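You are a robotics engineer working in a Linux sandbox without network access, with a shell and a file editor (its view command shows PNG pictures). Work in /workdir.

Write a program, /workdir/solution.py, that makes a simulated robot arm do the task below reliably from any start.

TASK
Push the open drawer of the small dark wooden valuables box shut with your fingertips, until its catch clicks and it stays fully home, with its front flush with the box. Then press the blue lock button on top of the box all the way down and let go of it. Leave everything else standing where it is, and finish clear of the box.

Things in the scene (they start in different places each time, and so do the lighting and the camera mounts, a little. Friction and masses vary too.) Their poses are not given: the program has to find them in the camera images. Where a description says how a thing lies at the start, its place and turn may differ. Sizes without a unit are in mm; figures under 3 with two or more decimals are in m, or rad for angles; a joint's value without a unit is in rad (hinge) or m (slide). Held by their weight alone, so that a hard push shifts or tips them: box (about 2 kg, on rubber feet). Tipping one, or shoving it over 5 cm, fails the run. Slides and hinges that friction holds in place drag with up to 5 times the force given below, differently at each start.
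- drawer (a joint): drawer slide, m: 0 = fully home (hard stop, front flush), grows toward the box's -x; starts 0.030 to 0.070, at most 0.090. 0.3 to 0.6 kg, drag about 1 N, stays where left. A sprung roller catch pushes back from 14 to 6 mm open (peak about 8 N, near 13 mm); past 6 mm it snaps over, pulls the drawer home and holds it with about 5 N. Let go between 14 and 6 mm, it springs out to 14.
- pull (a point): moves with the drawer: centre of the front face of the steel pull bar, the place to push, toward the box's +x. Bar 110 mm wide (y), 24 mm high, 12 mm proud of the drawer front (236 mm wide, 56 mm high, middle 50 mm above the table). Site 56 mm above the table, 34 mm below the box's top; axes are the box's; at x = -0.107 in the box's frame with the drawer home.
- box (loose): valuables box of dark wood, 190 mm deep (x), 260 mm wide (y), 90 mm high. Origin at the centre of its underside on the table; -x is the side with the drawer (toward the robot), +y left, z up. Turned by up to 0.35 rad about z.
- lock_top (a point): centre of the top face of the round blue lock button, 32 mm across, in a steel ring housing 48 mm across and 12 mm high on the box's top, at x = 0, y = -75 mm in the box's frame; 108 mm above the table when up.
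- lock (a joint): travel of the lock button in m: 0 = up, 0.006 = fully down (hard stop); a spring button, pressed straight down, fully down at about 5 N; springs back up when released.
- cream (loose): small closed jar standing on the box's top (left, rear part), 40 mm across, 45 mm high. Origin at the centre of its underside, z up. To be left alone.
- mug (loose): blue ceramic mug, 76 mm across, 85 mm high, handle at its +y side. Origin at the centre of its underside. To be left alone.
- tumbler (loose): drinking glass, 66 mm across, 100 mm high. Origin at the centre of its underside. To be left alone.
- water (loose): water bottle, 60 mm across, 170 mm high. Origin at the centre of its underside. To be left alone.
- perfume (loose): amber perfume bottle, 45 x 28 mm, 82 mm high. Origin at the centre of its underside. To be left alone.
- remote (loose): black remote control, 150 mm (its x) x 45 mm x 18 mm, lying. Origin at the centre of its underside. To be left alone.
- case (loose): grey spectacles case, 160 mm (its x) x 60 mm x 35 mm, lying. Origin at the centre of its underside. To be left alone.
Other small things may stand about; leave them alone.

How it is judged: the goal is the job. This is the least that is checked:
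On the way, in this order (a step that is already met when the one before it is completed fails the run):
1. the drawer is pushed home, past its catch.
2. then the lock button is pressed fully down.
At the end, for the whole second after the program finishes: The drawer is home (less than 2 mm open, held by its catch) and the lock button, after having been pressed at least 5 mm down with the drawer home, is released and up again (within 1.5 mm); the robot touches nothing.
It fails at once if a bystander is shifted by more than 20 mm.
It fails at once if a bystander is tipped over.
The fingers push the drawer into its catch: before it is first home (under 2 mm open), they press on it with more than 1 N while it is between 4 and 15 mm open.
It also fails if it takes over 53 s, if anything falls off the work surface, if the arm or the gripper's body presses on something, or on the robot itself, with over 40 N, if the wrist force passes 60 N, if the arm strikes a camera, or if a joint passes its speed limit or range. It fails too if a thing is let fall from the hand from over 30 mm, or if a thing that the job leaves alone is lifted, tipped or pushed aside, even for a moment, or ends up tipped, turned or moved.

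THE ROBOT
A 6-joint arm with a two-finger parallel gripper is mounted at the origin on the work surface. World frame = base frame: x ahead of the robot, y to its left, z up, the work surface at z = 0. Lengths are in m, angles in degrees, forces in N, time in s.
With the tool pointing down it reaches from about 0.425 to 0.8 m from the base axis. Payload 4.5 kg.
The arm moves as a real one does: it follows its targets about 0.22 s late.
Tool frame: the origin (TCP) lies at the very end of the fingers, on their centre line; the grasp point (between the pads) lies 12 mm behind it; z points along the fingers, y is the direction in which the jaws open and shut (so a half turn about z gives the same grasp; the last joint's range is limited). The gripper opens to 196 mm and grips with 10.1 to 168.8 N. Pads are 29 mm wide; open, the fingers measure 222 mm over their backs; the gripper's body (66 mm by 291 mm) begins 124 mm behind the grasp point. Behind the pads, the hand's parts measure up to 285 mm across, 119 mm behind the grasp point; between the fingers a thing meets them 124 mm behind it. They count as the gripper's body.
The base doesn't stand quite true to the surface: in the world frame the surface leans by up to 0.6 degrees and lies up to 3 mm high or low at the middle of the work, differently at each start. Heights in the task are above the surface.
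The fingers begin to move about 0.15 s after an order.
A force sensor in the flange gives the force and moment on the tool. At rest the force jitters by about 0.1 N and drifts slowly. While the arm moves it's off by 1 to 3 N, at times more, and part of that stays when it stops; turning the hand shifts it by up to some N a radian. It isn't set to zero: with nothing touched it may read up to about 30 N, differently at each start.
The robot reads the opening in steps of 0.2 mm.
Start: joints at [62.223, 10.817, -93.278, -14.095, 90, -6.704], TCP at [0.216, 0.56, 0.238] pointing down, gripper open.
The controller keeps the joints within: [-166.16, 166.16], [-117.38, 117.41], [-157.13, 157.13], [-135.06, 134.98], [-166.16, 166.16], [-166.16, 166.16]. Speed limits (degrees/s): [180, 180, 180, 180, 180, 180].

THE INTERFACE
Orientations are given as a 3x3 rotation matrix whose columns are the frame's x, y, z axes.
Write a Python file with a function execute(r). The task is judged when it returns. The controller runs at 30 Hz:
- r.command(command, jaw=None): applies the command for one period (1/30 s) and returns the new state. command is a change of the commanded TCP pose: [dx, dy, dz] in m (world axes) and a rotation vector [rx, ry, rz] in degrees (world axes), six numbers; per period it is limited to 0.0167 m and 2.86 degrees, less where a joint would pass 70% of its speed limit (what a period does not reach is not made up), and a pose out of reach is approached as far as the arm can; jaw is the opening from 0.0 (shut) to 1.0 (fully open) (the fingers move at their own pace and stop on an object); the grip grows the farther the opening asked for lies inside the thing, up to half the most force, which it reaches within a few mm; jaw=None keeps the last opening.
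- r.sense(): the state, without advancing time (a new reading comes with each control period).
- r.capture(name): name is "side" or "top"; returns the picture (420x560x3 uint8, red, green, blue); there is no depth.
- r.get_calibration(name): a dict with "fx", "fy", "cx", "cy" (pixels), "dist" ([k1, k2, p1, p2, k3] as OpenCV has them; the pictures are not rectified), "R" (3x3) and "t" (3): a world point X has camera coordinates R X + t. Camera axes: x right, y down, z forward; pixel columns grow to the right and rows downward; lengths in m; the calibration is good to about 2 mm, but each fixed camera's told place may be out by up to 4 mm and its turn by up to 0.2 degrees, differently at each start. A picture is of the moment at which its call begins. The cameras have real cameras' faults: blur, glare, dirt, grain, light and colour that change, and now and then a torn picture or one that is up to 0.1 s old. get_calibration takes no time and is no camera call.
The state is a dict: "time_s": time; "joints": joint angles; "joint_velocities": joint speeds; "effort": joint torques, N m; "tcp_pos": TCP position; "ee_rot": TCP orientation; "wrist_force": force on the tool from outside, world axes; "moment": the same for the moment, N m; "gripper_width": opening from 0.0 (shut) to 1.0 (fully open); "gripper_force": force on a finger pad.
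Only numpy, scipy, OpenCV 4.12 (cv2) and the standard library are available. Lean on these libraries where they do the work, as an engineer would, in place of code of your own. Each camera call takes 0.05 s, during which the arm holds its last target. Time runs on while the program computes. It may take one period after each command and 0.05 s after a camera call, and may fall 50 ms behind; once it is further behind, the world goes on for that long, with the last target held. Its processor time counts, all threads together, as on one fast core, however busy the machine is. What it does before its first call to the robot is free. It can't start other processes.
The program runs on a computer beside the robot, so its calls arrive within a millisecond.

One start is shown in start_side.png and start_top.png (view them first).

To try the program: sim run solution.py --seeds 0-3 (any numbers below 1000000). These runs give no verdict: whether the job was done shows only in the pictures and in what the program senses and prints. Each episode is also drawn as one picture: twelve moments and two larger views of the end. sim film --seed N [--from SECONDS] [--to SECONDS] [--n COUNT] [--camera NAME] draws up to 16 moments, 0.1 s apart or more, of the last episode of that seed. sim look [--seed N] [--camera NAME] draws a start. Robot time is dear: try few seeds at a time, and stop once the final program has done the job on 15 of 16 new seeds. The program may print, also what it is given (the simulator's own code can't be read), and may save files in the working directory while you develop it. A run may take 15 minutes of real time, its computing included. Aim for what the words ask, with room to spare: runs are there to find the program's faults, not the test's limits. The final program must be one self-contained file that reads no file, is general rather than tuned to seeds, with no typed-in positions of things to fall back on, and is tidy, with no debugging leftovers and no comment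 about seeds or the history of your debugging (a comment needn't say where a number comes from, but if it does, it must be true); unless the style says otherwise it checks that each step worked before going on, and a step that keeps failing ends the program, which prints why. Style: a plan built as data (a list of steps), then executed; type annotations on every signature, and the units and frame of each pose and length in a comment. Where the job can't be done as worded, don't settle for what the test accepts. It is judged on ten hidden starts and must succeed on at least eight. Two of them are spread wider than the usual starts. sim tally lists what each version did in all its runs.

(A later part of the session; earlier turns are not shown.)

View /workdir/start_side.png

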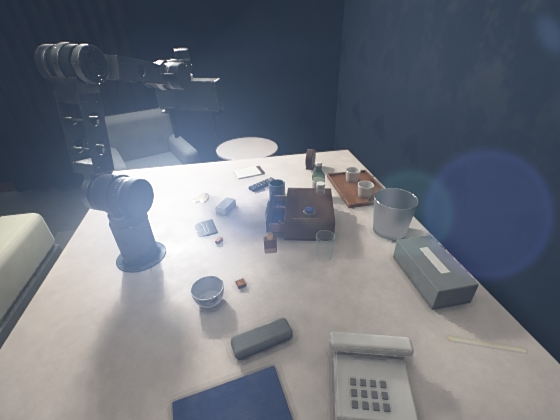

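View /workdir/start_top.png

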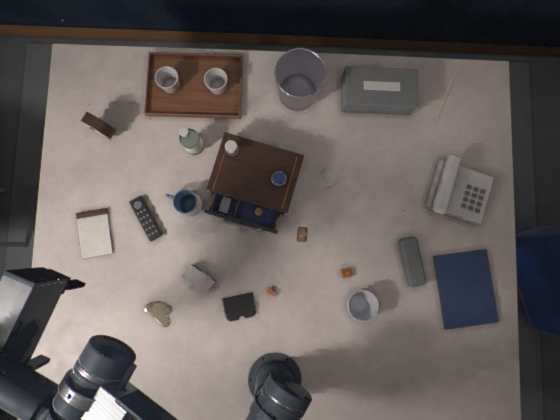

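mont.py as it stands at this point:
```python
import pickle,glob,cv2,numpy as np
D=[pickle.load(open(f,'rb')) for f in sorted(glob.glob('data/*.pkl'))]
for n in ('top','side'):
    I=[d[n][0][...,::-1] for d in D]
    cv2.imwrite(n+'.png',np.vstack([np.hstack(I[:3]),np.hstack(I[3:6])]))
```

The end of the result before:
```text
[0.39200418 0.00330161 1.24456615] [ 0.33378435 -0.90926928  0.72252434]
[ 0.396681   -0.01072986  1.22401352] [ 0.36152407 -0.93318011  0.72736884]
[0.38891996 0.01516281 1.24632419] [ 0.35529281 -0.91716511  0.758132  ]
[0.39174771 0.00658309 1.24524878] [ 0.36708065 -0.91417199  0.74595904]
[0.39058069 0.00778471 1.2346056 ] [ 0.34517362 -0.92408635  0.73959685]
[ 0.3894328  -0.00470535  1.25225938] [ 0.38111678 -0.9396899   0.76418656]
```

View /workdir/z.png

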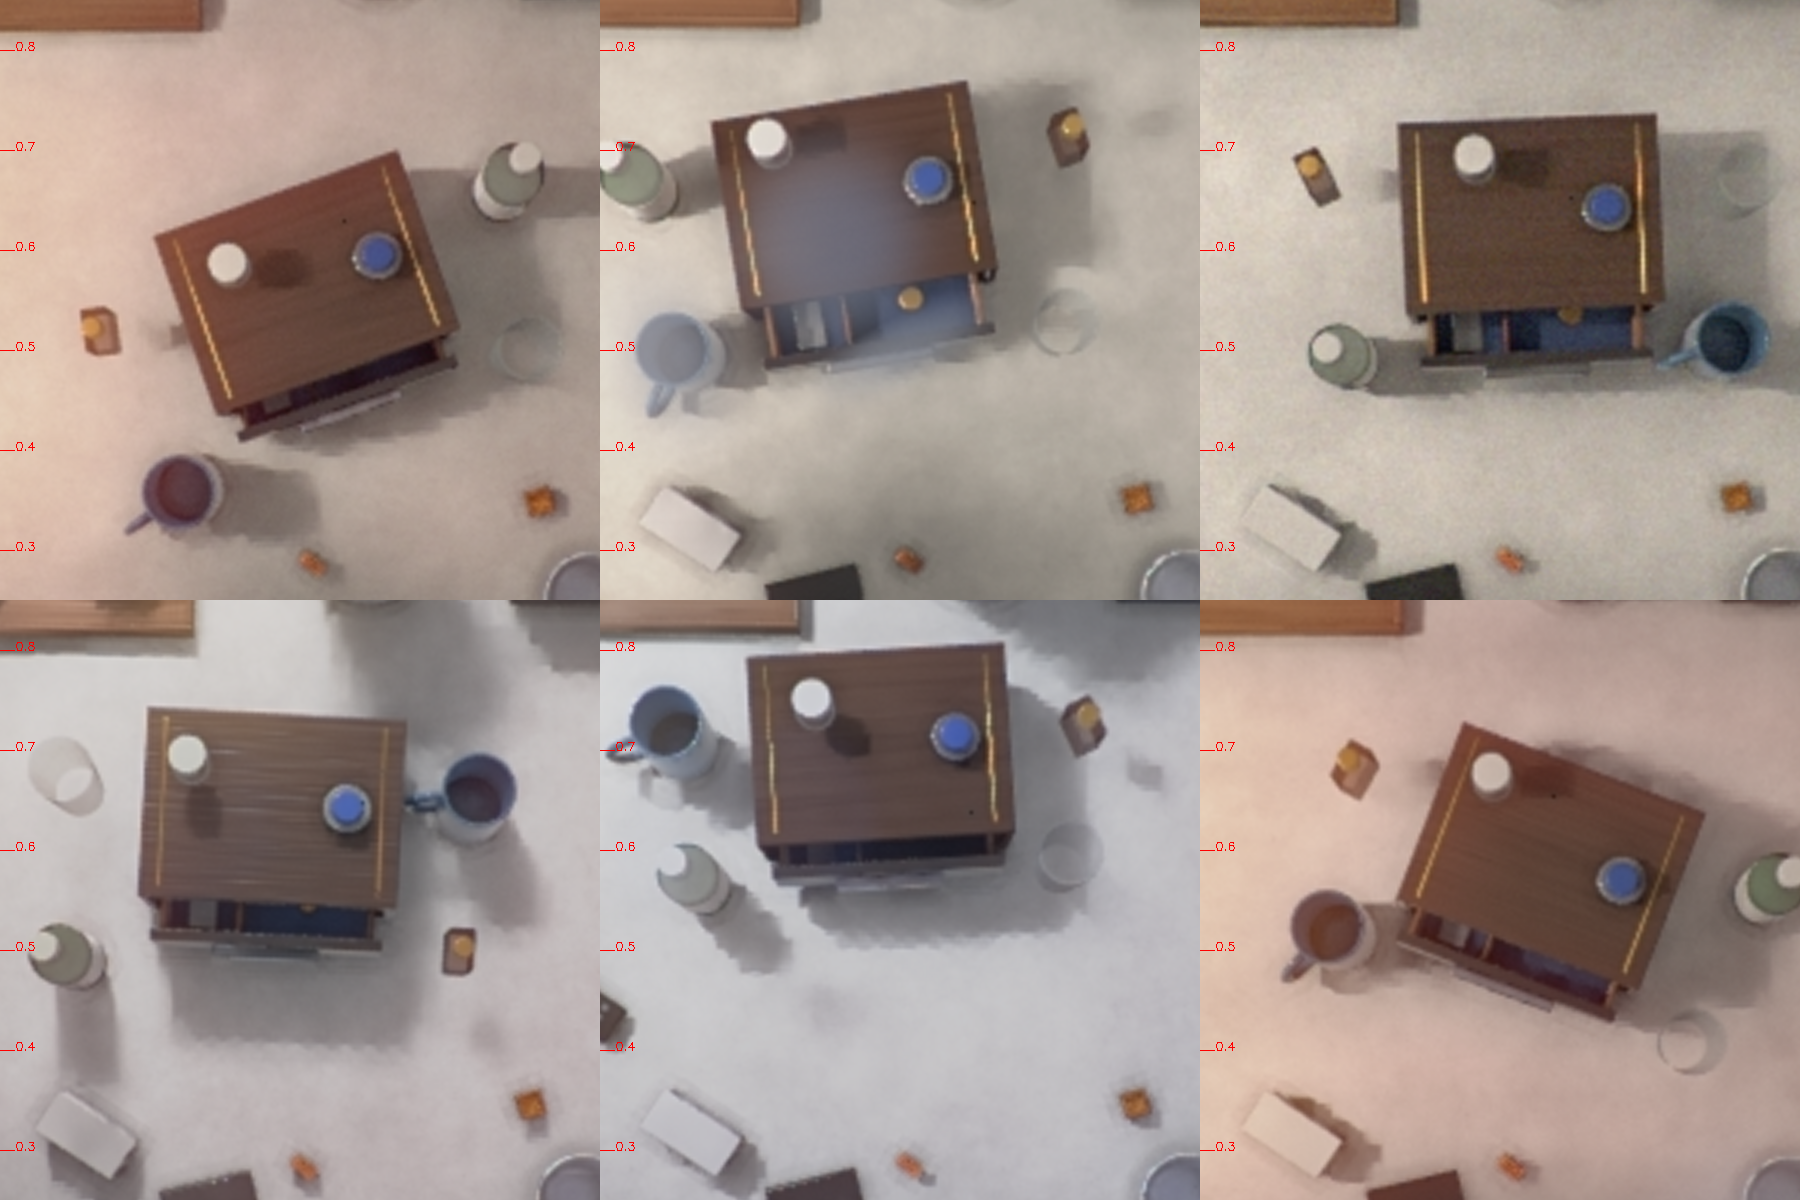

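```bash
cd /workdir; cat > probe.py <<'E'
import numpy as np, pickle, cv2
from scipy.spatial.transform import Rotation as Rot
def execute(r):
    s=r.sense(); p=s['tcp_pos'].copy(); R=s['ee_rot'].copy(); L=[]; I=[]
    def go(P,Q,T):
        nonlocal p,R
        n=int(T*30); dp=(np.array(P)-p)/n; dr=Rot.from_matrix(Q@R.T).as_rotvec(degrees=True)/n
        for i in range(n): L.append(r.command(np.r_[dp,dr],0.0))
        for i in range(15): L.append(r.command(np.zeros(6)))
        p=np.array(P,float);R=Q; s=L[-1]
        print(np.round(P,3),s['tcp_pos'].round(4),s['joints'].round(1),s['wrist_force'].round(1))
        I.append((r.capture('side'),r.capture('top'),s))
    D=np.diag([-1.,1,-1]); D=np.array([[1.,0,0],[0,-1,0],[0,0,-1]])
    go([.216,.56,.28],R,.5)
    go([.5,.3,.28],Rot.from_euler('z',40,degrees=True).as_matrix()@D,1.5)
    go([.5,0,.25],D,1.5)
    go([.5,-.35,.2],D,2)
    go([.5,0,.25],D,2)
    go([.42,0,.2],D,1)
    go([.36,0,.15],D,1)
    go([.33,0,.10],D,1)
    go([.30,0,.10],D,1)
    pickle.dump((L,I,r.get_calibration('side'),r.get_calibration('top')),open('/workdir/probe.pkl','wb'))
E
sim run probe.py --seeds 4; ls pics
```

```text
seed 4: ran (18.2 s)
  peaks (forces smoothed over 0.04 s; joint_speed as a share of its limit): {'wrist_N': 2.75, 'joint_speed': 0.15}
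  printed:
    [0.216 0.56  0.28 ] [0.2161 0.5603 0.2801] [ 62.2   9.8 -86.7  -6.5  90.   -6.7] [-7.2 -0.5 -2.7]
    [0.5  0.3  0.28] [0.4995 0.3009 0.2808] [ 24.2   7.  -89.9  -7.   90.  -15.9] [-8.4  0.8 -2.3]
    [0.5  0.   0.25] [0.5002 0.0011 0.2506] [  -7.9   -5.  -107.8  -12.9   90.    -8. ] [-7.5  3.2 -2.5]
    [ 0.5  -0.35  0.2 ] [ 0.5003 -0.349   0.2007] [-41.5  14.  -96.6 -20.7  90.  -41.5] [-7.2  3.2 -2.6]
    [0.5  0.   0.25] [ 5.001e-01 -2.000e-04  2.503e-01] [  -8.1   -5.  -107.9  -12.9   90.    -8.1] [-7.8  3.  -2.3]
    [0.42 0.   0.2 ] [4.205e-01 4.000e-04 2.008e-01] [  -9.5  -15.9 -125.8  -20.1   90.    -9.5] [-7.1  2.8 -2.1]
    [0.36 0.   0.15] [3.604e-01 3.000e-04 1.508e-01] [ -11.2  -23.5 -140.1  -26.8   90.   -11.2] [-7.5  3.1 -2.1]
    [0.33 0.   0.1 ] [3.304e-01 3.000e-04 1.008e-01] [ -12.2  -23.3 -151.   -37.8   90.   -12.2] [-7.2  2.3 -2.1]
    [0.3 0.  0.1] [3.003e-01 3.000e-04 1.005e-01] [ -13.4  -31.6 -153.7  -32.2   90.   -13.4] [-7.2  2.9 -2.2]
seed 4 drawn, picture: /workdir/pics/film_7_4.png
1 run
film_7_4.png
look_1.png
```

View /workdir/pics/film_7_4.png

```bash
cd /workdir; cat > pa.py <<'E'
import pickle,numpy as np,cv2
from scipy.optimize import least_squares
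L,I,cs,ct=pickle.load(open('probe.pkl','rb'))
q=np.radians([s['joints'] for s in L]);P=np.array([s['tcp_pos'] for s in L])
def fk(p,q):
    h,a,b,b2,c,d,o=p
    t2=q[:,1];t3=q[:,1]-q[:,2]
    r=a*np.sin(t2)+b*np.sin(t3)+c+b2*np.cos(t3); z=h+a*np.cos(t2)+b*np.cos(t3)-b2*np.sin(t3)
    return np.c_[r*np.cos(q[:,0])-o*np.sin(q[:,0]),r*np.sin(q[:,0])+o*np.cos(q[:,0]),z]
f=least_squares(lambda p:(fk(p,q)-P).ravel(),[0,.4,.4,0,.1,0,.07]);print(f.x,np.abs(f.fun).max())
O=[]
for k in (2,3,8):
    im,_,s=I[k]; X=cs['R']@s['tcp_pos']+cs['t'];u=int(X[0]/X[2]*cs['fx']+cs['cx']);v=int(X[1]/X[2]*cs['fy']+cs['cy'])
    o=cv2.resize(np.pad(im,((100,100),(0,0),(0,0)))[v-30:v+120,u-50:u+50],None,fx=6,fy=6,interpolation=cv2.INTER_CUBIC);cv2.circle(o,(303,783),3,(255,0,0));O.append(o[...,::-1])
cv2.imwrite('z.png',np.hstack(O))
E
python3 pa.py
```

View /workdir/z.png

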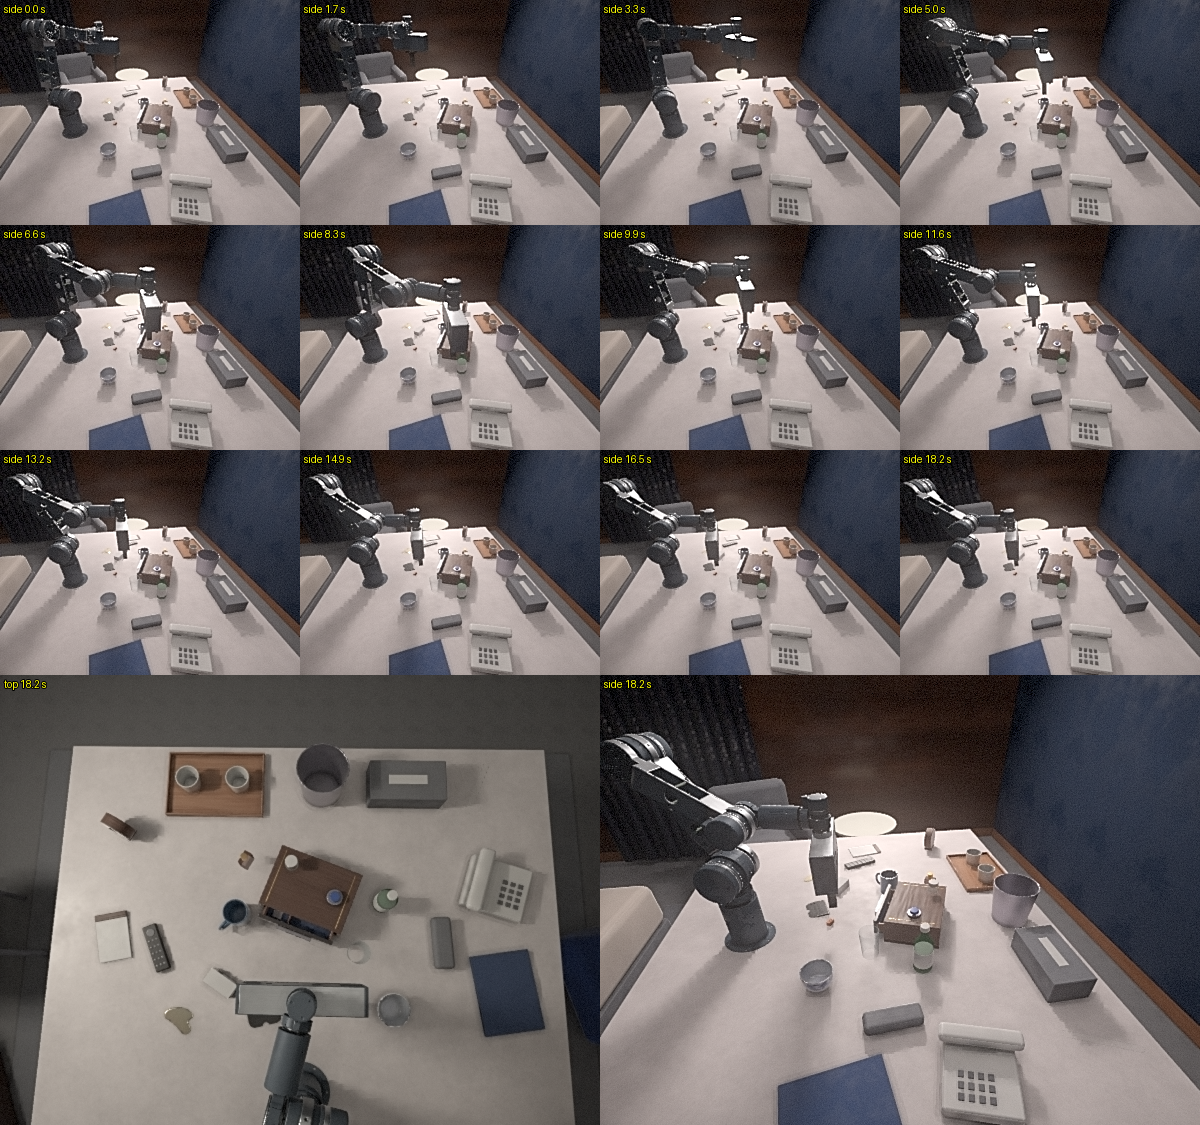

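```text
[-5.28002342e-02  3.73702350e-01  3.10346203e-01 -2.93161030e-05
  2.25005509e-01 -1.34984198e-04  7.01288746e-02] 0.0008302625789053941
```

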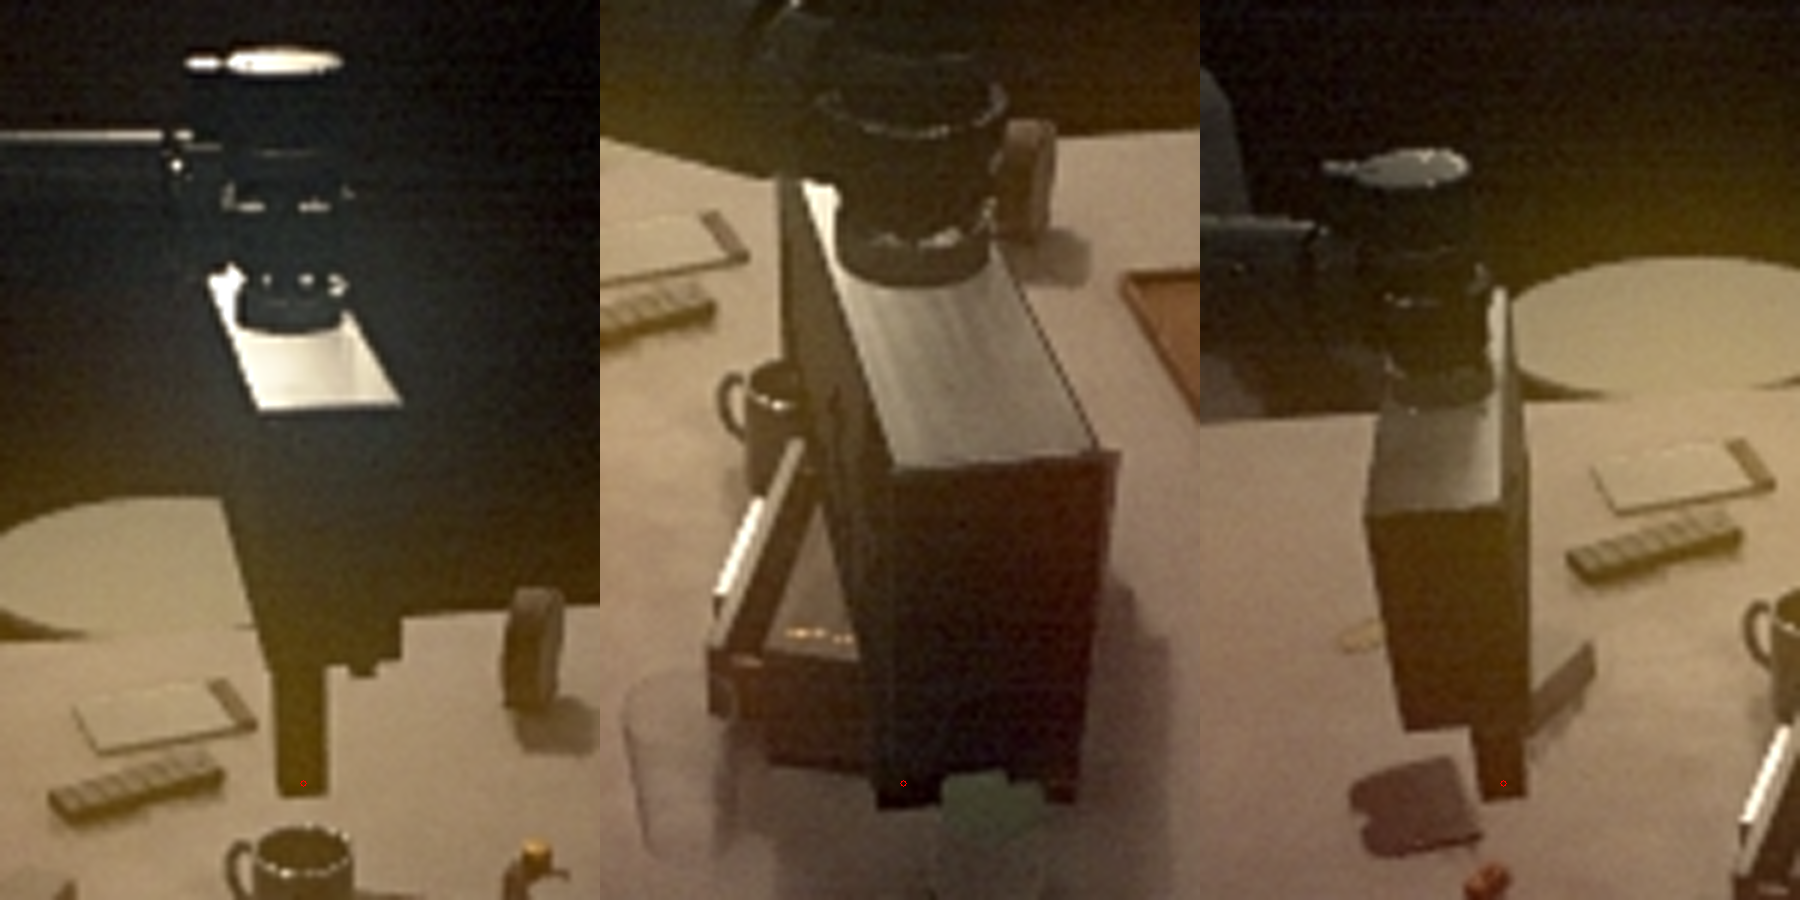

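```bash
cd /workdir; mkdir -p looks; for s in $(seq 10 57); do f=$(sim look --seed $s --camera top | awk '{print $2}'); cp $f looks/$s.png; done; python3 -c "
import cv2,numpy as np,pickle
I=[cv2.imread('looks/%d.png'%s) for s in range(10,58)];print(I[0].shape)
I=[cv2.resize(i,(560,420))[100:330,160:400] for i in I]
cv2.imwrite('z.png',np.vstack([np.hstack(I[k:k+8]) for k in range(0,48,8)]))
L=pickle.load(open('probe.pkl','rb'))[0]
print([(round(s['gripper_width'],3),round(s['gripper_force'],1)) for s in L[::10]][:20])
"
```

View /workdir/z.png

```text
(420, 560, 3)
[(1.0, 0.0), (0.804, 0.0), (0.428, 0.0), (0.007, 0.0), (0.002, 0.0), (0.002, 0.0), (0.002, 0.0), (0.002, 0.0), (0.002, 0.0), (0.002, 0.0), (0.002, 0.0), (0.002, 0.0), (0.002, 0.0), (0.002, 0.0), (0.002, 0.0), (0.002, 0.0), (0.002, 0.0), (0.002, 0.0), (0.002, 0.0), (0.002, 0.0)]
```

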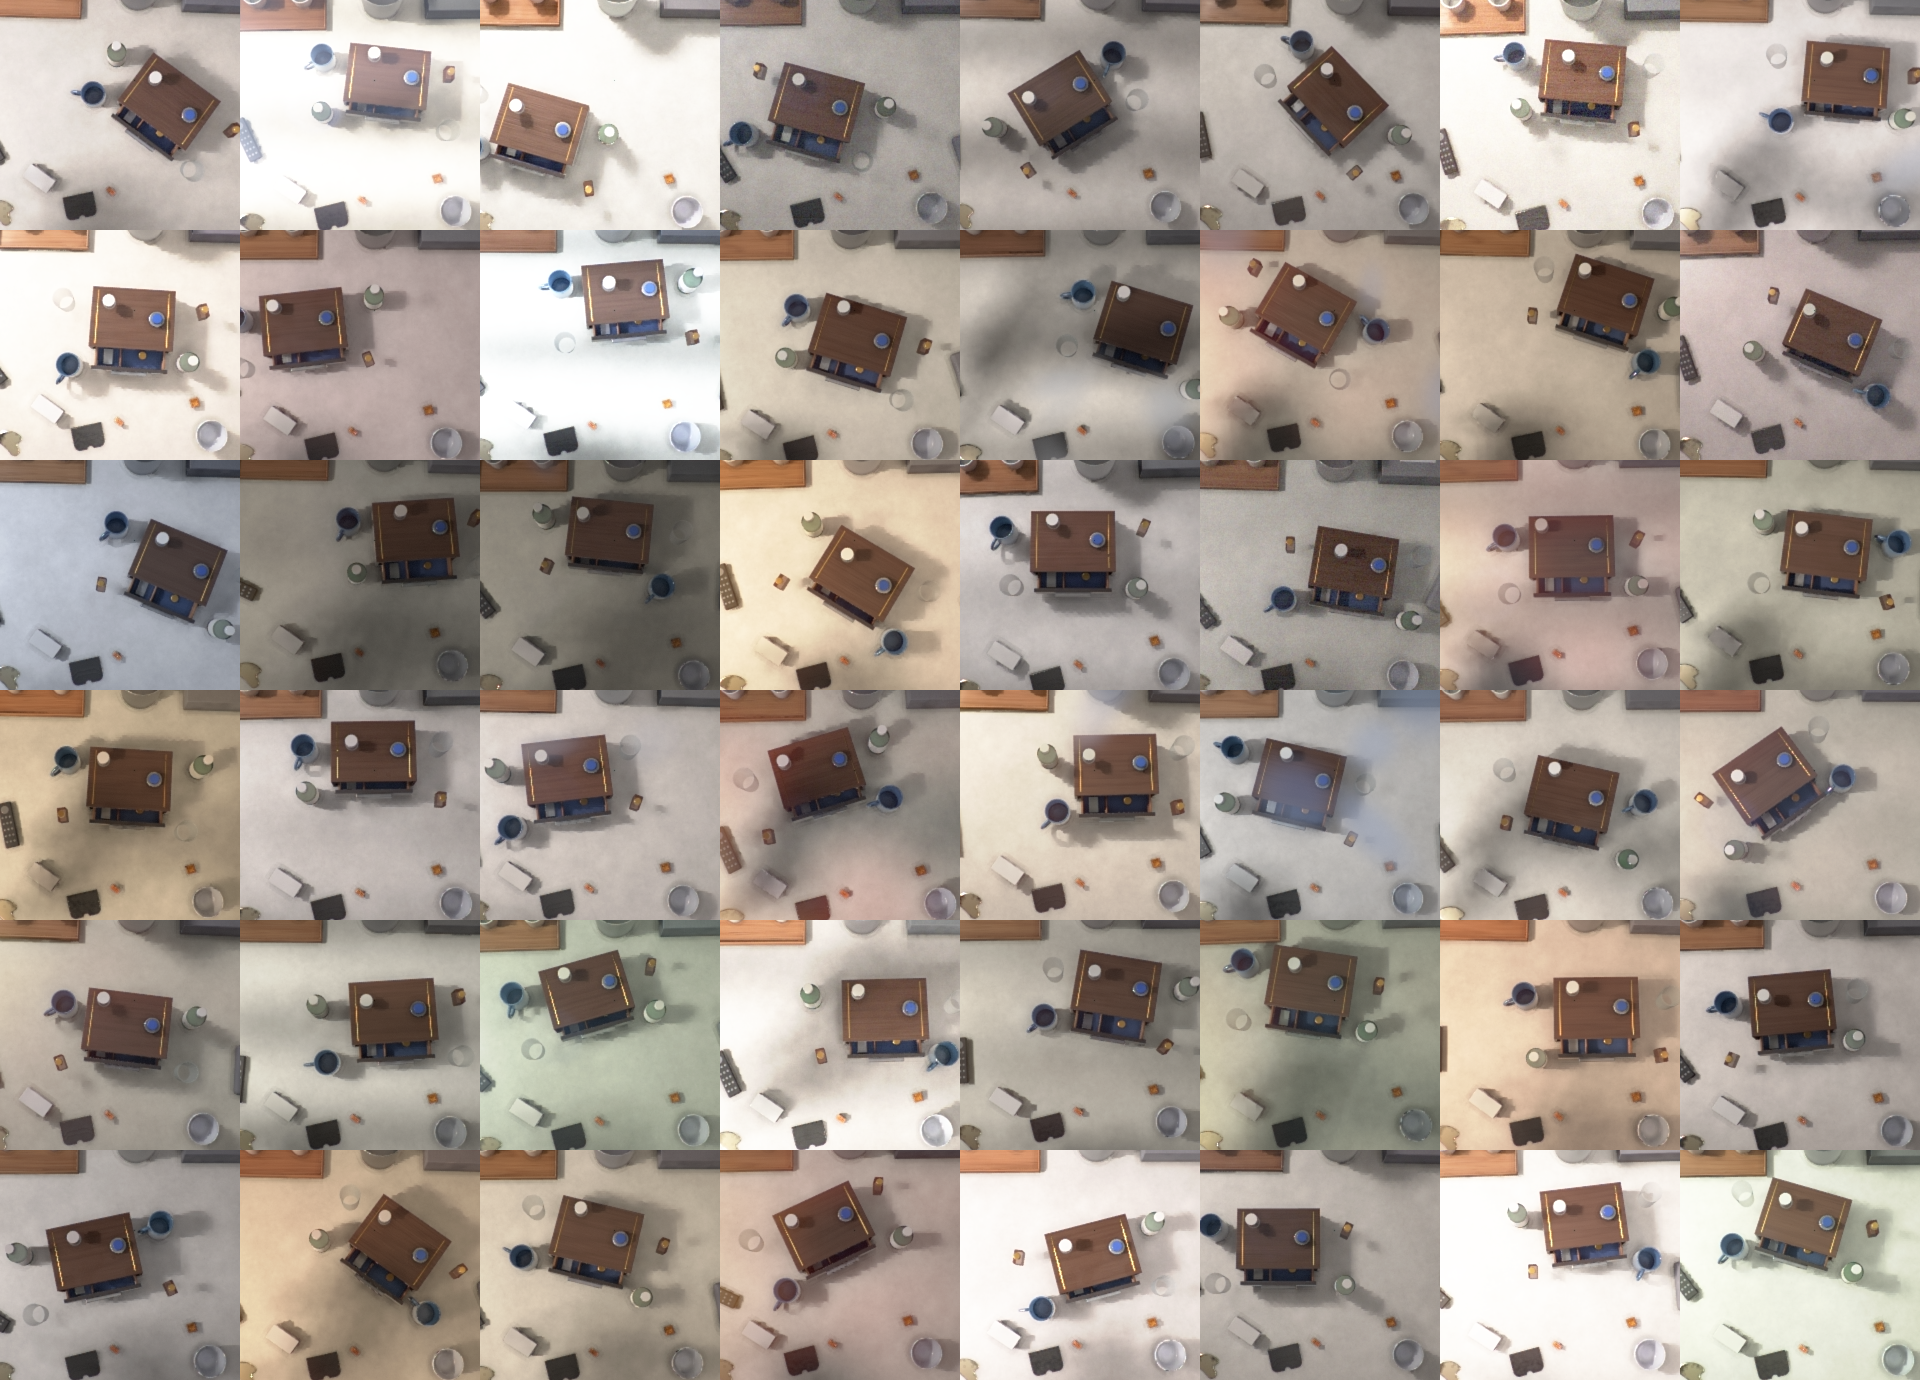

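```bash
cd /workdir; cat > vis.py <<'E'
from __future__ import annotations
from dataclasses import dataclass
from typing import Any
import cv2
import numpy as np
from scipy.ndimage import map_coordinates
from scipy.optimize import minimize
from scipy.spatial.transform import Rotation
Array = np.ndarray
Calibration = dict[str, Any]
BOX_HALF_DEPTH = 0.095
BOX_HALF_WIDTH = 0.130
BOX_HEIGHT = 0.090
BUTTON_TOP = np.array([0.0, -0.075, 0.108])
BUTTON_RADIUS = 0.016
#VISION
MAP_CORNER = np.array([0.20, -0.60])  # m, world x and y of cell (0, 0) of the overhead map
MAP_SHAPE = (400, 600)                # cells along world x and world y
MAP_CELL = 0.002                      # m
SEARCH_YAWS = np.radians(np.arange(-80.0, 81.0, 4.0))  # rad, about world z
MIN_OUTLINE_MATCH = 0.5               # of 1
MIN_BUTTON_MATCH = 0.25               # of 1


@dataclass(frozen=True)
class Box:
    """Where the box stands."""

    x: float    # m, world
    y: float    # m, world
    yaw: float  # rad, about world z

    @property
    def rotation(self) -> Rotation:
        """The box's axes in the world frame."""
        return Rotation.from_euler("z", self.yaw)

    def to_world(self, points: Array) -> Array:
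        """Convert points (m) from the box frame to the world frame."""
        return self.rotation.apply(points) + [self.x, self.y, 0.0]


@dataclass(frozen=True)
class Contour:
    """An edge of the box's model, with the picture's evidence for it."""

    points: Array    # (n, 3) m, box frame
    normals: Array   # (n, 3) unit vectors, box frame, the way the picture's value rises
    gradient: Array  # (2, *MAP_SHAPE) the picture's gradient along world x and y, length below 1
    weight: float


def overhead_map(picture: Array, calibration: Calibration) -> Array:
    """Resample a picture onto a world-aligned grid in the plane of the box's top."""
    xy = np.indices(MAP_SHAPE).reshape(2, -1).T * MAP_CELL + MAP_CORNER
    world = np.column_stack([xy, np.full(len(xy), BOX_HEIGHT)])
    intrinsics = np.array([[calibration["fx"], 0.0, calibration["cx"]],
                           [0.0, calibration["fy"], calibration["cy"]],
                           [0.0, 0.0, 1.0]])
    pixels, _ = cv2.projectPoints(world, cv2.Rodrigues(np.asarray(calibration["R"]))[0],
                                  np.asarray(calibration["t"]), intrinsics,
                                  np.asarray(calibration["dist"]))
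    return cv2.remap(picture.astype(np.float32), pixels.reshape(*MAP_SHAPE, 2).astype(np.float32),
                     None, cv2.INTER_LINEAR, borderMode=cv2.BORDER_REPLICATE)


def soft_gradient(channel: Array, knee: float) -> Array:
    """Gradient of a map, levelling off above `knee` (per cell) so that no one edge dominates."""
    gradient = np.array(np.gradient(cv2.GaussianBlur(channel, (0, 0), 1.2)))
    return gradient / (np.linalg.norm(gradient, axis=0) + knee)


def box_contours(view: Array) -> tuple[Contour, Contour]:
    """The box's dark outline (less the drawer's side) and the rim of its blue button."""
    red, green, blue = np.moveaxis(view + 10.0, 2, 0)
    along = np.linspace(-0.95, 0.95, 40)
    ones = np.ones_like(along)
    sides = np.vstack([np.c_[ones, along, ones], np.c_[along, ones, ones], np.c_[along, -ones, ones]])
    outward = np.repeat([[1.0, 0.0, 0.0], [0.0, 1.0, 0.0], [0.0, -1.0, 0.0]], len(along), axis=0)
    outline = Contour(sides * [BOX_HALF_DEPTH, BOX_HALF_WIDTH, BOX_HEIGHT], outward,
                      soft_gradient(np.sqrt((red + green + blue) / view.mean() / 3.0), 0.02), 0.7)
    angles = np.linspace(0.0, 2.0 * np.pi, 32, endpoint=False)
    spokes = np.c_[np.cos(angles), np.sin(angles), np.zeros_like(angles)]
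    button = Contour(BUTTON_TOP + BUTTON_RADIUS * spokes, -spokes,
                     soft_gradient(np.log(2.0 * blue / (red + green)), 0.03), 0.3)
    return outline, button


def coarse_search(contours: tuple[Contour, ...]) -> Box:
    """Correlate the contours with the whole map at each yaw and return the best place."""
    half = int(np.hypot(BOX_HALF_DEPTH, BOX_HALF_WIDTH) / MAP_CELL) + 1
    candidates = []
    for yaw in SEARCH_YAWS:
        turn = Rotation.from_euler("z", yaw)
        score = np.zeros(MAP_SHAPE, np.float32)
        for contour in contours:
            cells = np.rint(turn.apply(contour.points)[:, :2] / MAP_CELL).astype(int) + half
            for gradient, normal in zip(contour.gradient, turn.apply(contour.normals).T):
                kernel = np.zeros((2 * half + 1, 2 * half + 1), np.float32)
                np.add.at(kernel, tuple(cells.T), normal * contour.weight / len(cells))
                score += cv2.filter2D(gradient, -1, kernel, borderType=cv2.BORDER_CONSTANT)
        cell = np.unravel_index(score.argmax(), MAP_SHAPE)
        candidates.append((score[cell], Box(*(MAP_CORNER + MAP_CELL * np.array(cell)), yaw)))
    return max(candidates, key=lambda candidate: candidate[0])[1]


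def contour_match(contour: Contour, box: Box, eye: Array) -> float:
    """How well a contour fits (-1 to 1), seen in perspective from `eye` (m, world)."""
    points = box.to_world(contour.points)
    normals = box.rotation.apply(contour.normals)
    # A wall that faces the camera shows against the table at its foot, not at its top.
    facing = np.sum(normals * (eye - points), axis=1) > 0.0
    points[facing & (points[:, 2] <= BOX_HEIGHT), 2] = 0.0
    seen = eye + (points - eye) * (eye[2] - BOX_HEIGHT) / (eye[2] - points[:, 2:])
    cells = ((seen[:, :2] - MAP_CORNER) / MAP_CELL).T
    return float(sum(np.mean(map_coordinates(gradient, cells, order=1) * normal)
                     for gradient, normal in zip(contour.gradient, normals.T)))


def fit_box(picture: Array, calibration: Calibration) -> tuple[Box, float, float]:
    """Fit the box to a top picture; also return how well its outline and its button match."""
    eye = -np.asarray(calibration["R"]).T @ calibration["t"]  # m, world
    contours = box_contours(overhead_map(picture, calibration))
    guess = coarse_search(contours)

    def mismatch(pose: Array) -> float:
        return -sum(c.weight * contour_match(c, Box(*pose), eye) for c in contours)

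    start = np.array([guess.x, guess.y, guess.yaw])
    simplex = np.vstack([start, start + np.diag([0.003, 0.003, 0.03])])
    box = Box(*minimize(mismatch, start, method="Nelder-Mead", options={"initial_simplex": simplex}).x)
    outline, button = (contour_match(c, box, eye) for c in contours)
    return box, outline, button
E
cat > tv.py <<'E'
from vis import *
import pickle,glob,time
D=[pickle.load(open(f,'rb')) for f in sorted(glob.glob('data/*.pkl'))]
T=[(i,np.median(d['top'],axis=0),d['ctop']) for i,d in enumerate(D)]+[(s,cv2.imread('looks/%d.png'%s)[...,::-1],D[0]['ctop']) for s in range(10,58)]
O=[]
cv2.setNumThreads(1)
for n,im,c in T:
    t=time.process_time();b,o,u=fit_box(im,c);t=time.process_time()-t
    so=b.to_world(np.array([-.22,0,0]))
    print(n,np.round([b.x,b.y,b.yaw,b.yaw-np.arctan2(b.y,b.x),o,u,t,np.hypot(*so[:2])],3))
    v=overhead_map(im,c)
    g=np.indices((220,200)).reshape(2,-1).T; P=np.c_[.13-g[:,0]*.0016,.16-g[:,1]*.0016,np.zeros(len(g))]
    ce=((b.to_world(P)[:,:2]-MAP_CORNER)/MAP_CELL)[:,::-1].reshape(220,200,2).astype(np.float32)
    w=cv2.remap(v,ce,None,cv2.INTER_LINEAR);w=np.clip(w*220/np.percentile(w,95),0,255).astype(np.uint8)
    for x in(-.095,.095):
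        for y in(-.13,.13): cv2.circle(w,(round((.16-y)/.0016),round((.13-x)/.0016)),1,(0,255,0),-1)
    cv2.circle(w,(147,81),1,(255,255,0),-1)
    O.append(w[...,::-1])
cv2.imwrite('z.png',np.vstack([np.hstack(O[k:k+9]) for k in range(0,54,9)]))
E
python3 tv.py
```

View /workdir/z.png

```text
0 [0.568 0.023 0.341 0.3   0.727 0.76  1.779 0.364]
1 [0.656 0.076 0.159 0.043 0.74  0.76  1.859 0.44 ]
2 [ 6.370e-01 -1.000e-03  4.300e-02  4.400e-02  7.790e-01  7.710e-01
  1.812e+00  4.170e-01]
3 [ 0.642  0.058 -0.051 -0.141  0.677  0.765  1.79   0.428]
4 [ 0.706  0.05   0.059 -0.011  0.735  0.759  1.862  0.487]
5 [ 0.594 -0.021 -0.359 -0.324  0.703  0.757  1.734  0.392]
10 [ 0.567 -0.121 -0.621 -0.41   0.675  0.772  1.742  0.389]
11 [ 0.643 -0.054 -0.088 -0.004  0.626  0.682  1.712  0.425]
12 [ 0.492  0.212 -0.279 -0.686  0.641  0.753  1.853  0.391]
13 [ 0.56   0.101 -0.24  -0.419  0.706  0.76   1.874  0.379]
14 [0.575 0.091 0.577 0.419 0.715 0.755 1.75  0.392]
15 [ 0.581 -0.025 -0.795 -0.752  0.722  0.772  1.605  0.447]
16 [ 0.656 -0.04  -0.074 -0.014  0.649  0.768  1.804  0.437]
17 [ 0.652 -0.112 -0.07   0.1    0.721  0.77   1.742  0.443]
18 [ 0.604 -0.009 -0.042 -0.028  0.747  0.791  1.717  0.384]
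19 [ 0.591  0.208  0.139 -0.199  0.624  0.754  1.794  0.413]
20 [ 0.689 -0.046  0.11   0.177  0.667  0.713  1.787  0.476]
21 [ 0.556 -0.026 -0.276 -0.23   0.723  0.76   1.85   0.346]
22 [ 0.598 -0.166 -0.288 -0.017  0.726  0.76   1.824  0.401]
23 [ 0.638  0.074 -0.495 -0.611  0.619  0.773  1.818  0.479]
24 [ 0.683 -0.111 -0.294 -0.133  0.75   0.774  1.827  0.475]
25 [ 0.564 -0.07  -0.375 -0.252  0.723  0.757  1.872  0.359]
26 [ 0.564 -0.148 -0.375 -0.118  0.72   0.765  1.718  0.365]
27 [ 0.665 -0.143  0.086  0.298  0.67   0.748  1.892  0.475]
28 [ 0.663  0.002 -0.085 -0.088  0.655  0.754  1.888  0.444]
29 [ 0.53  -0.039 -0.522 -0.448  0.716  0.763  1.824  0.346]
30 [ 0.627  0.052  0.025 -0.059  0.709  0.777  1.695  0.409]
31 [ 0.563 -0.075 -0.138 -0.005  0.734  0.77   1.723  0.348]
32 [ 0.612 -0.006  0.036  0.045  0.659  0.733  1.762  0.393]
33 [ 0.618 -0.053 -0.102 -0.017  0.566  0.762  1.703  0.4  ]
34 [ 0.603  0.    -0.036 -0.036  0.705  0.774  1.73   0.383]
35 [ 0.692 -0.01   0.037  0.051  0.715  0.772  1.696  0.473]
36 [ 0.631  0.133  0.145 -0.063  0.66   0.748  1.775  0.425]
37 [0.637 0.104 0.321 0.159 0.717 0.77  1.742 0.43 ]
38 [ 0.65  -0.08   0.045  0.167  0.706  0.777  1.841  0.44 ]
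39 [ 0.609  0.094 -0.208 -0.361  0.693  0.676  1.941  0.418]
40 [ 0.558 -0.008 -0.2   -0.186  0.746  0.755  1.759  0.344]
41 [0.614 0.14  0.645 0.421 0.677 0.74  1.707 0.438]
42 [ 0.559  0.006 -0.099 -0.109  0.666  0.768  1.795  0.341]
43 [ 0.599 -0.073  0.082  0.203  0.711  0.761  1.908  0.39 ]
44 [0.664 0.074 0.303 0.192 0.705 0.747 1.794 0.454]
45 [ 0.605 -0.108  0.048  0.226  0.687  0.752  1.763  0.403]
46 [ 0.678 -0.082 -0.145 -0.025  0.747  0.773  1.714  0.463]
47 [ 0.694  0.059 -0.13  -0.215  0.565  0.752  1.695  0.484]
48 [ 0.609 -0.082  0.033  0.167  0.687  0.758  1.726  0.4  ]
49 [0.621 0.056 0.118 0.028 0.742 0.777 1.559 0.404]
50 [0.563 0.109 0.235 0.043 0.705 0.775 1.618 0.354]
51 [ 0.596 -0.093 -0.605 -0.45   0.71   0.763  1.571  0.416]
52 [ 0.618  0.041 -0.217 -0.282  0.709  0.753  1.599  0.413]
53 [0.645 0.082 0.468 0.341 0.746 0.764 1.799 0.449]
54 [ 0.558 -0.011  0.28   0.299  0.772  0.771  1.778  0.354]
55 [ 0.6    0.16   0.027 -0.232  0.695  0.768  1.866  0.41 ]
56 [ 0.675 -0.043  0.145  0.209  0.714  0.769  1.768  0.464]
57 [ 0.672  0.02  -0.266 -0.296  0.754  0.751  1.794  0.466]
```

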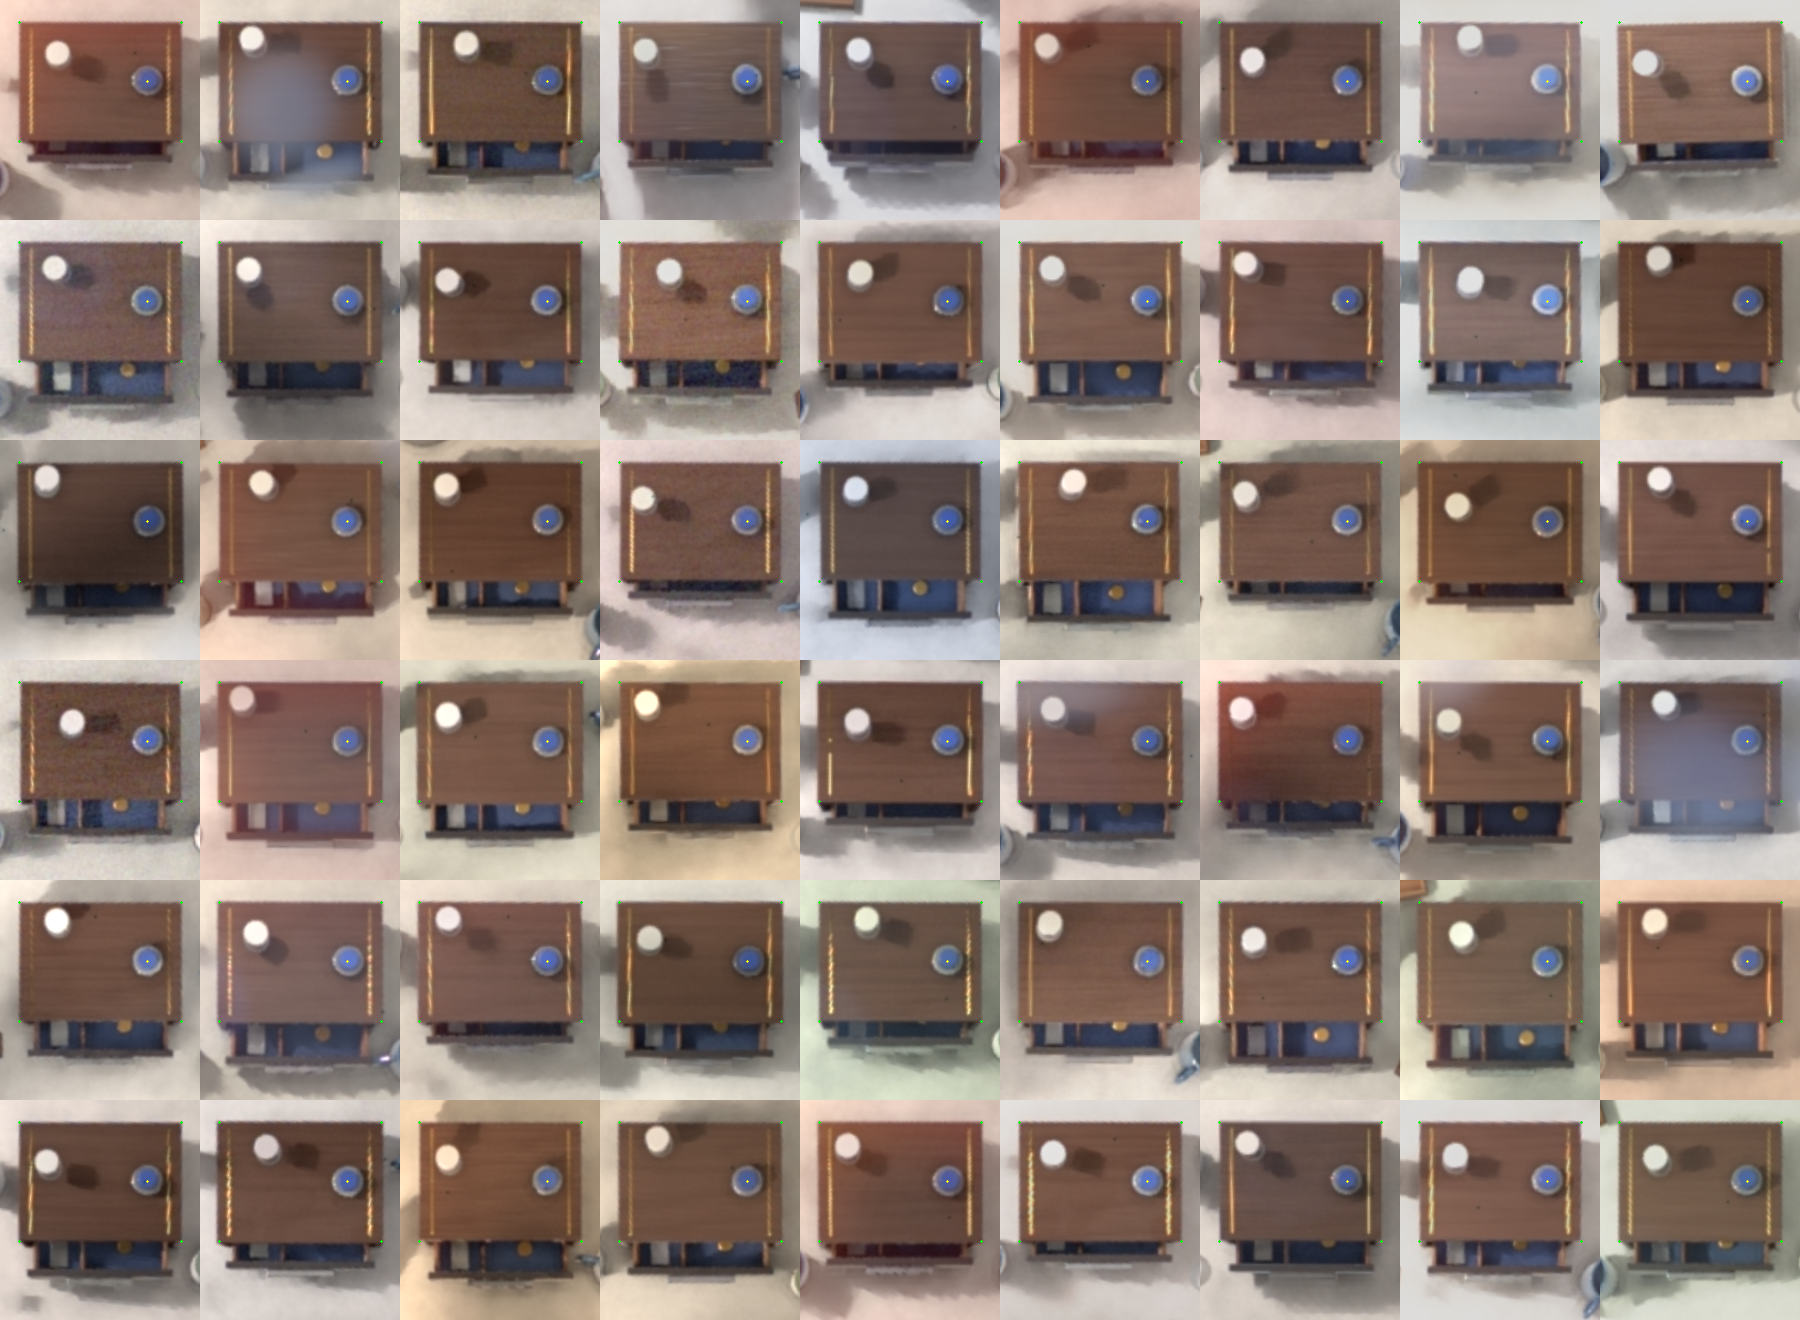

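```bash
cd /workdir; cp vis.py probe2.py; cat >> probe2.py <<'E'

import pickle,time
def execute(r):
    box,o,u=fit_box(np.median([r.capture('top') for _ in range(5)],axis=0),r.get_calibration('top'))
    print(box,o,u)
    L=[]
    def cmd(d,tag):
        s=r.command(d,0.0); L.append((tag,s)); return s
    def hold(n,tag='hold'):
        for i in range(n): s=cmd(np.zeros(6),tag)
        return s
    def go(P,Q,T):
        s=r.sense(); d=np.r_[P-s['tcp_pos'],(Q*Rotation.from_matrix(s['ee_rot']).inv()).as_rotvec(degrees=True)]
        u=np.linspace(0,1,int(T*30)+1); u=u*u*(3-2*u)
        for k in np.diff(u): cmd(d*k,'go')
        s=hold(15); print(s['tcp_pos']-P,s['joints'].round(1))
    def push(d,v,dist,lim,tag):
        f0=r.sense()['wrist_force']
        for i in range(int(dist/v*30)):
            s=cmd(np.r_[d*v/30,0,0,0],tag)
            if -(s['wrist_force']-f0)@d>lim: break
    W=lambda *p: box.to_world(np.array(p))
    down=box.rotation*Rotation.from_euler('x',180,degrees=True)
    lean=box.rotation*Rotation.from_euler('y',8,degrees=True)*Rotation.from_euler('x',180,degrees=True)
    go(W(-.22,0,.24),lean,3.5); go(W(-.22,0,.054),lean,2)
    X=box.rotation.apply([1,0,0])
    push(X,.02,.07,10,'fast'); push(X,.003,.036,15,'slow'); hold(10,'stop'); push(-X,.01,.02,99,'back')
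    hold(10); go(W(-.14,0,.15),down,1.5); go(W(0,-.075,.15),down,1.5); go(W(0,-.075,.12),down,1)
    Z=np.array([0,0,-1.]); push(Z,.003,.026,12,'press'); hold(10,'stop2'); push(-Z,.005,.012,99,'up'); go(W(0,-.075,.25),down,1.5)
    pickle.dump(((box.x,box.y,box.yaw),L),open('/workdir/tr_%.3f.pkl'%box.x,'wb'))
E
sim run probe2.py --seeds 0,1 || sim run probe2.py --seeds 0-1
cat > plot.py <<'E'
import pickle,sys,numpy as np,cv2
def panel(x,y,title,tags=None,W=900,H=330):
    im=np.full((H,W,3),255,np.uint8); x=np.array(x);y=np.array(y)
    x0,x1,y0,y1=x.min(),x.max(),min(y.min(),-2),max(y.max(),12)
    f=lambda a,b:(int(40+(a-x0)/(x1-x0)*(W-50)),int(H-20-(b-y0)/(y1-y0)*(H-40)))
    for g in np.arange(np.ceil(y0/2)*2,y1,2): cv2.line(im,f(x0,g),f(x1,g),(220,)*3);cv2.putText(im,'%d'%g,(5,f(x0,g)[1]),0,.4,0)
    st=5 if x1-x0>30 else 2
    for g in np.arange(np.ceil(x0/st)*st,x1,st): cv2.line(im,f(g,y0),f(g,y1),(220,)*3);cv2.putText(im,'%d'%g,(f(g,y0)[0]-8,H-5),0,.4,0)
    for i in range(1,len(x)): cv2.line(im,f(x[i-1],y[i-1]),f(x[i],y[i]),(200,0,0) if tags is None or tags[i] else (0,0,220),1,16)
    cv2.putText(im,title,(50,15),0,.5,0); return im
if __name__=='__main__':
  R=[]
  for fn in sys.argv[1:]:
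    (bx,by,yaw),L=pickle.load(open(fn,'rb')); X=np.array([np.cos(yaw),np.sin(yaw),0])
    S=[(t,s) for t,s in L if t in('fast','slow','stop','back')]; f0=S[0][1]['wrist_force']
    a=panel([1000*(s['tcp_pos']-[bx,by,0])@X for t,s in S],[-(s['wrist_force']-f0)@X for t,s in S],fn,[t!='back' for t,s in S])
    S=[(t,s) for t,s in L if t in('press','stop2','up')]; f0=S[0][1]['wrist_force']
    b=panel([1000*s['tcp_pos'][2] for t,s in S],[(s['wrist_force']-f0)[2] for t,s in S],fn,[t!='up' for t,s in S])
    R.append(np.hstack([a,b]))
  cv2.imwrite('z.png',np.vstack(R))
E
python3 plot.py tr_*.pkl
```

View /workdir/z.png

```text
seed 0: ran (41.96 s, 1.51 s of it while the program computed)
  peaks (forces smoothed over 0.04 s; joint_speed as a share of its limit): {'wrist_N': 22.42, 'joint_speed': 0.17}
  printed:
    Box(x=np.float64(0.6556927104032131), y=np.float64(0.07596133741225636), yaw=np.float64(0.15861670080009155)) 0.7395231781541274 0.7599971221192285
    [9.90349723e-06 2.72015889e-04 3.73342790e-04] [  -2.6   -7.7 -106.9   -1.4   88.4  -11.6]
    [ 0.00013704 -0.00016139  0.00016382] [  -2.6    8.3 -130.9  -41.4   88.4  -11.6]
    [-1.84727092e-04 -3.18838404e-05 -1.66449684e-04] [  -1.8    4.7 -118.4  -33.1   90.   -10.9]
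    [-7.56423700e-05  7.21677726e-05  2.02550195e-04] [ -5.9  25.2 -90.5 -25.8  90.  -14.9]
    [ 1.66760606e-04 -7.41526464e-05  7.26186333e-05] [ -5.9  27.5 -93.2 -30.7  90.  -15. ]
    [-2.34664702e-05 -1.03562211e-04  8.40762027e-04] [ -5.9  20.7 -77.8  -8.5  90.  -14.9]
seed 1: ran (43.06 s, 1.48 s of it while the program computed)
  peaks (forces smoothed over 0.04 s; joint_speed as a share of its limit): {'wrist_N': 23.12, 'joint_speed': 0.17}
  printed:
    Box(x=np.float64(0.6417395191687956), y=np.float64(0.057708222094819024), yaw=np.float64(-0.05093896363155988)) 0.6765973886125811 0.7653338124831912
    [0.00015561 0.00052831 0.00077636] [  -0.3   -9.9 -108.5   -0.7   90.3    2.5]
    [ 0.00012595 -0.00014757  0.00015717] [  -0.4    6.4 -133.1  -41.5   90.3    2.5]
    [-1.93327839e-04  5.23626840e-07 -1.73556993e-04] [  -0.6    2.6 -120.7  -33.3   90.     2.3]
    [-7.03906124e-05  1.09762729e-04  1.94174541e-04] [ -7.8  21.2 -96.7 -27.9  90.   -4.9]
    [ 1.57657923e-04 -1.20797656e-04  8.38325523e-05] [ -7.9  23.6 -99.5 -33.1  90.   -4.9]
    [-3.57987747e-05 -9.76263107e-05  8.28986120e-04] [ -7.9  16.2 -84.  -10.2  90.   -4.9]
seed 0 drawn, picture: /workdir/pics/film_9_0.png
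seed 1 drawn, picture: /workdir/pics/film_9_1.png
2 run
```

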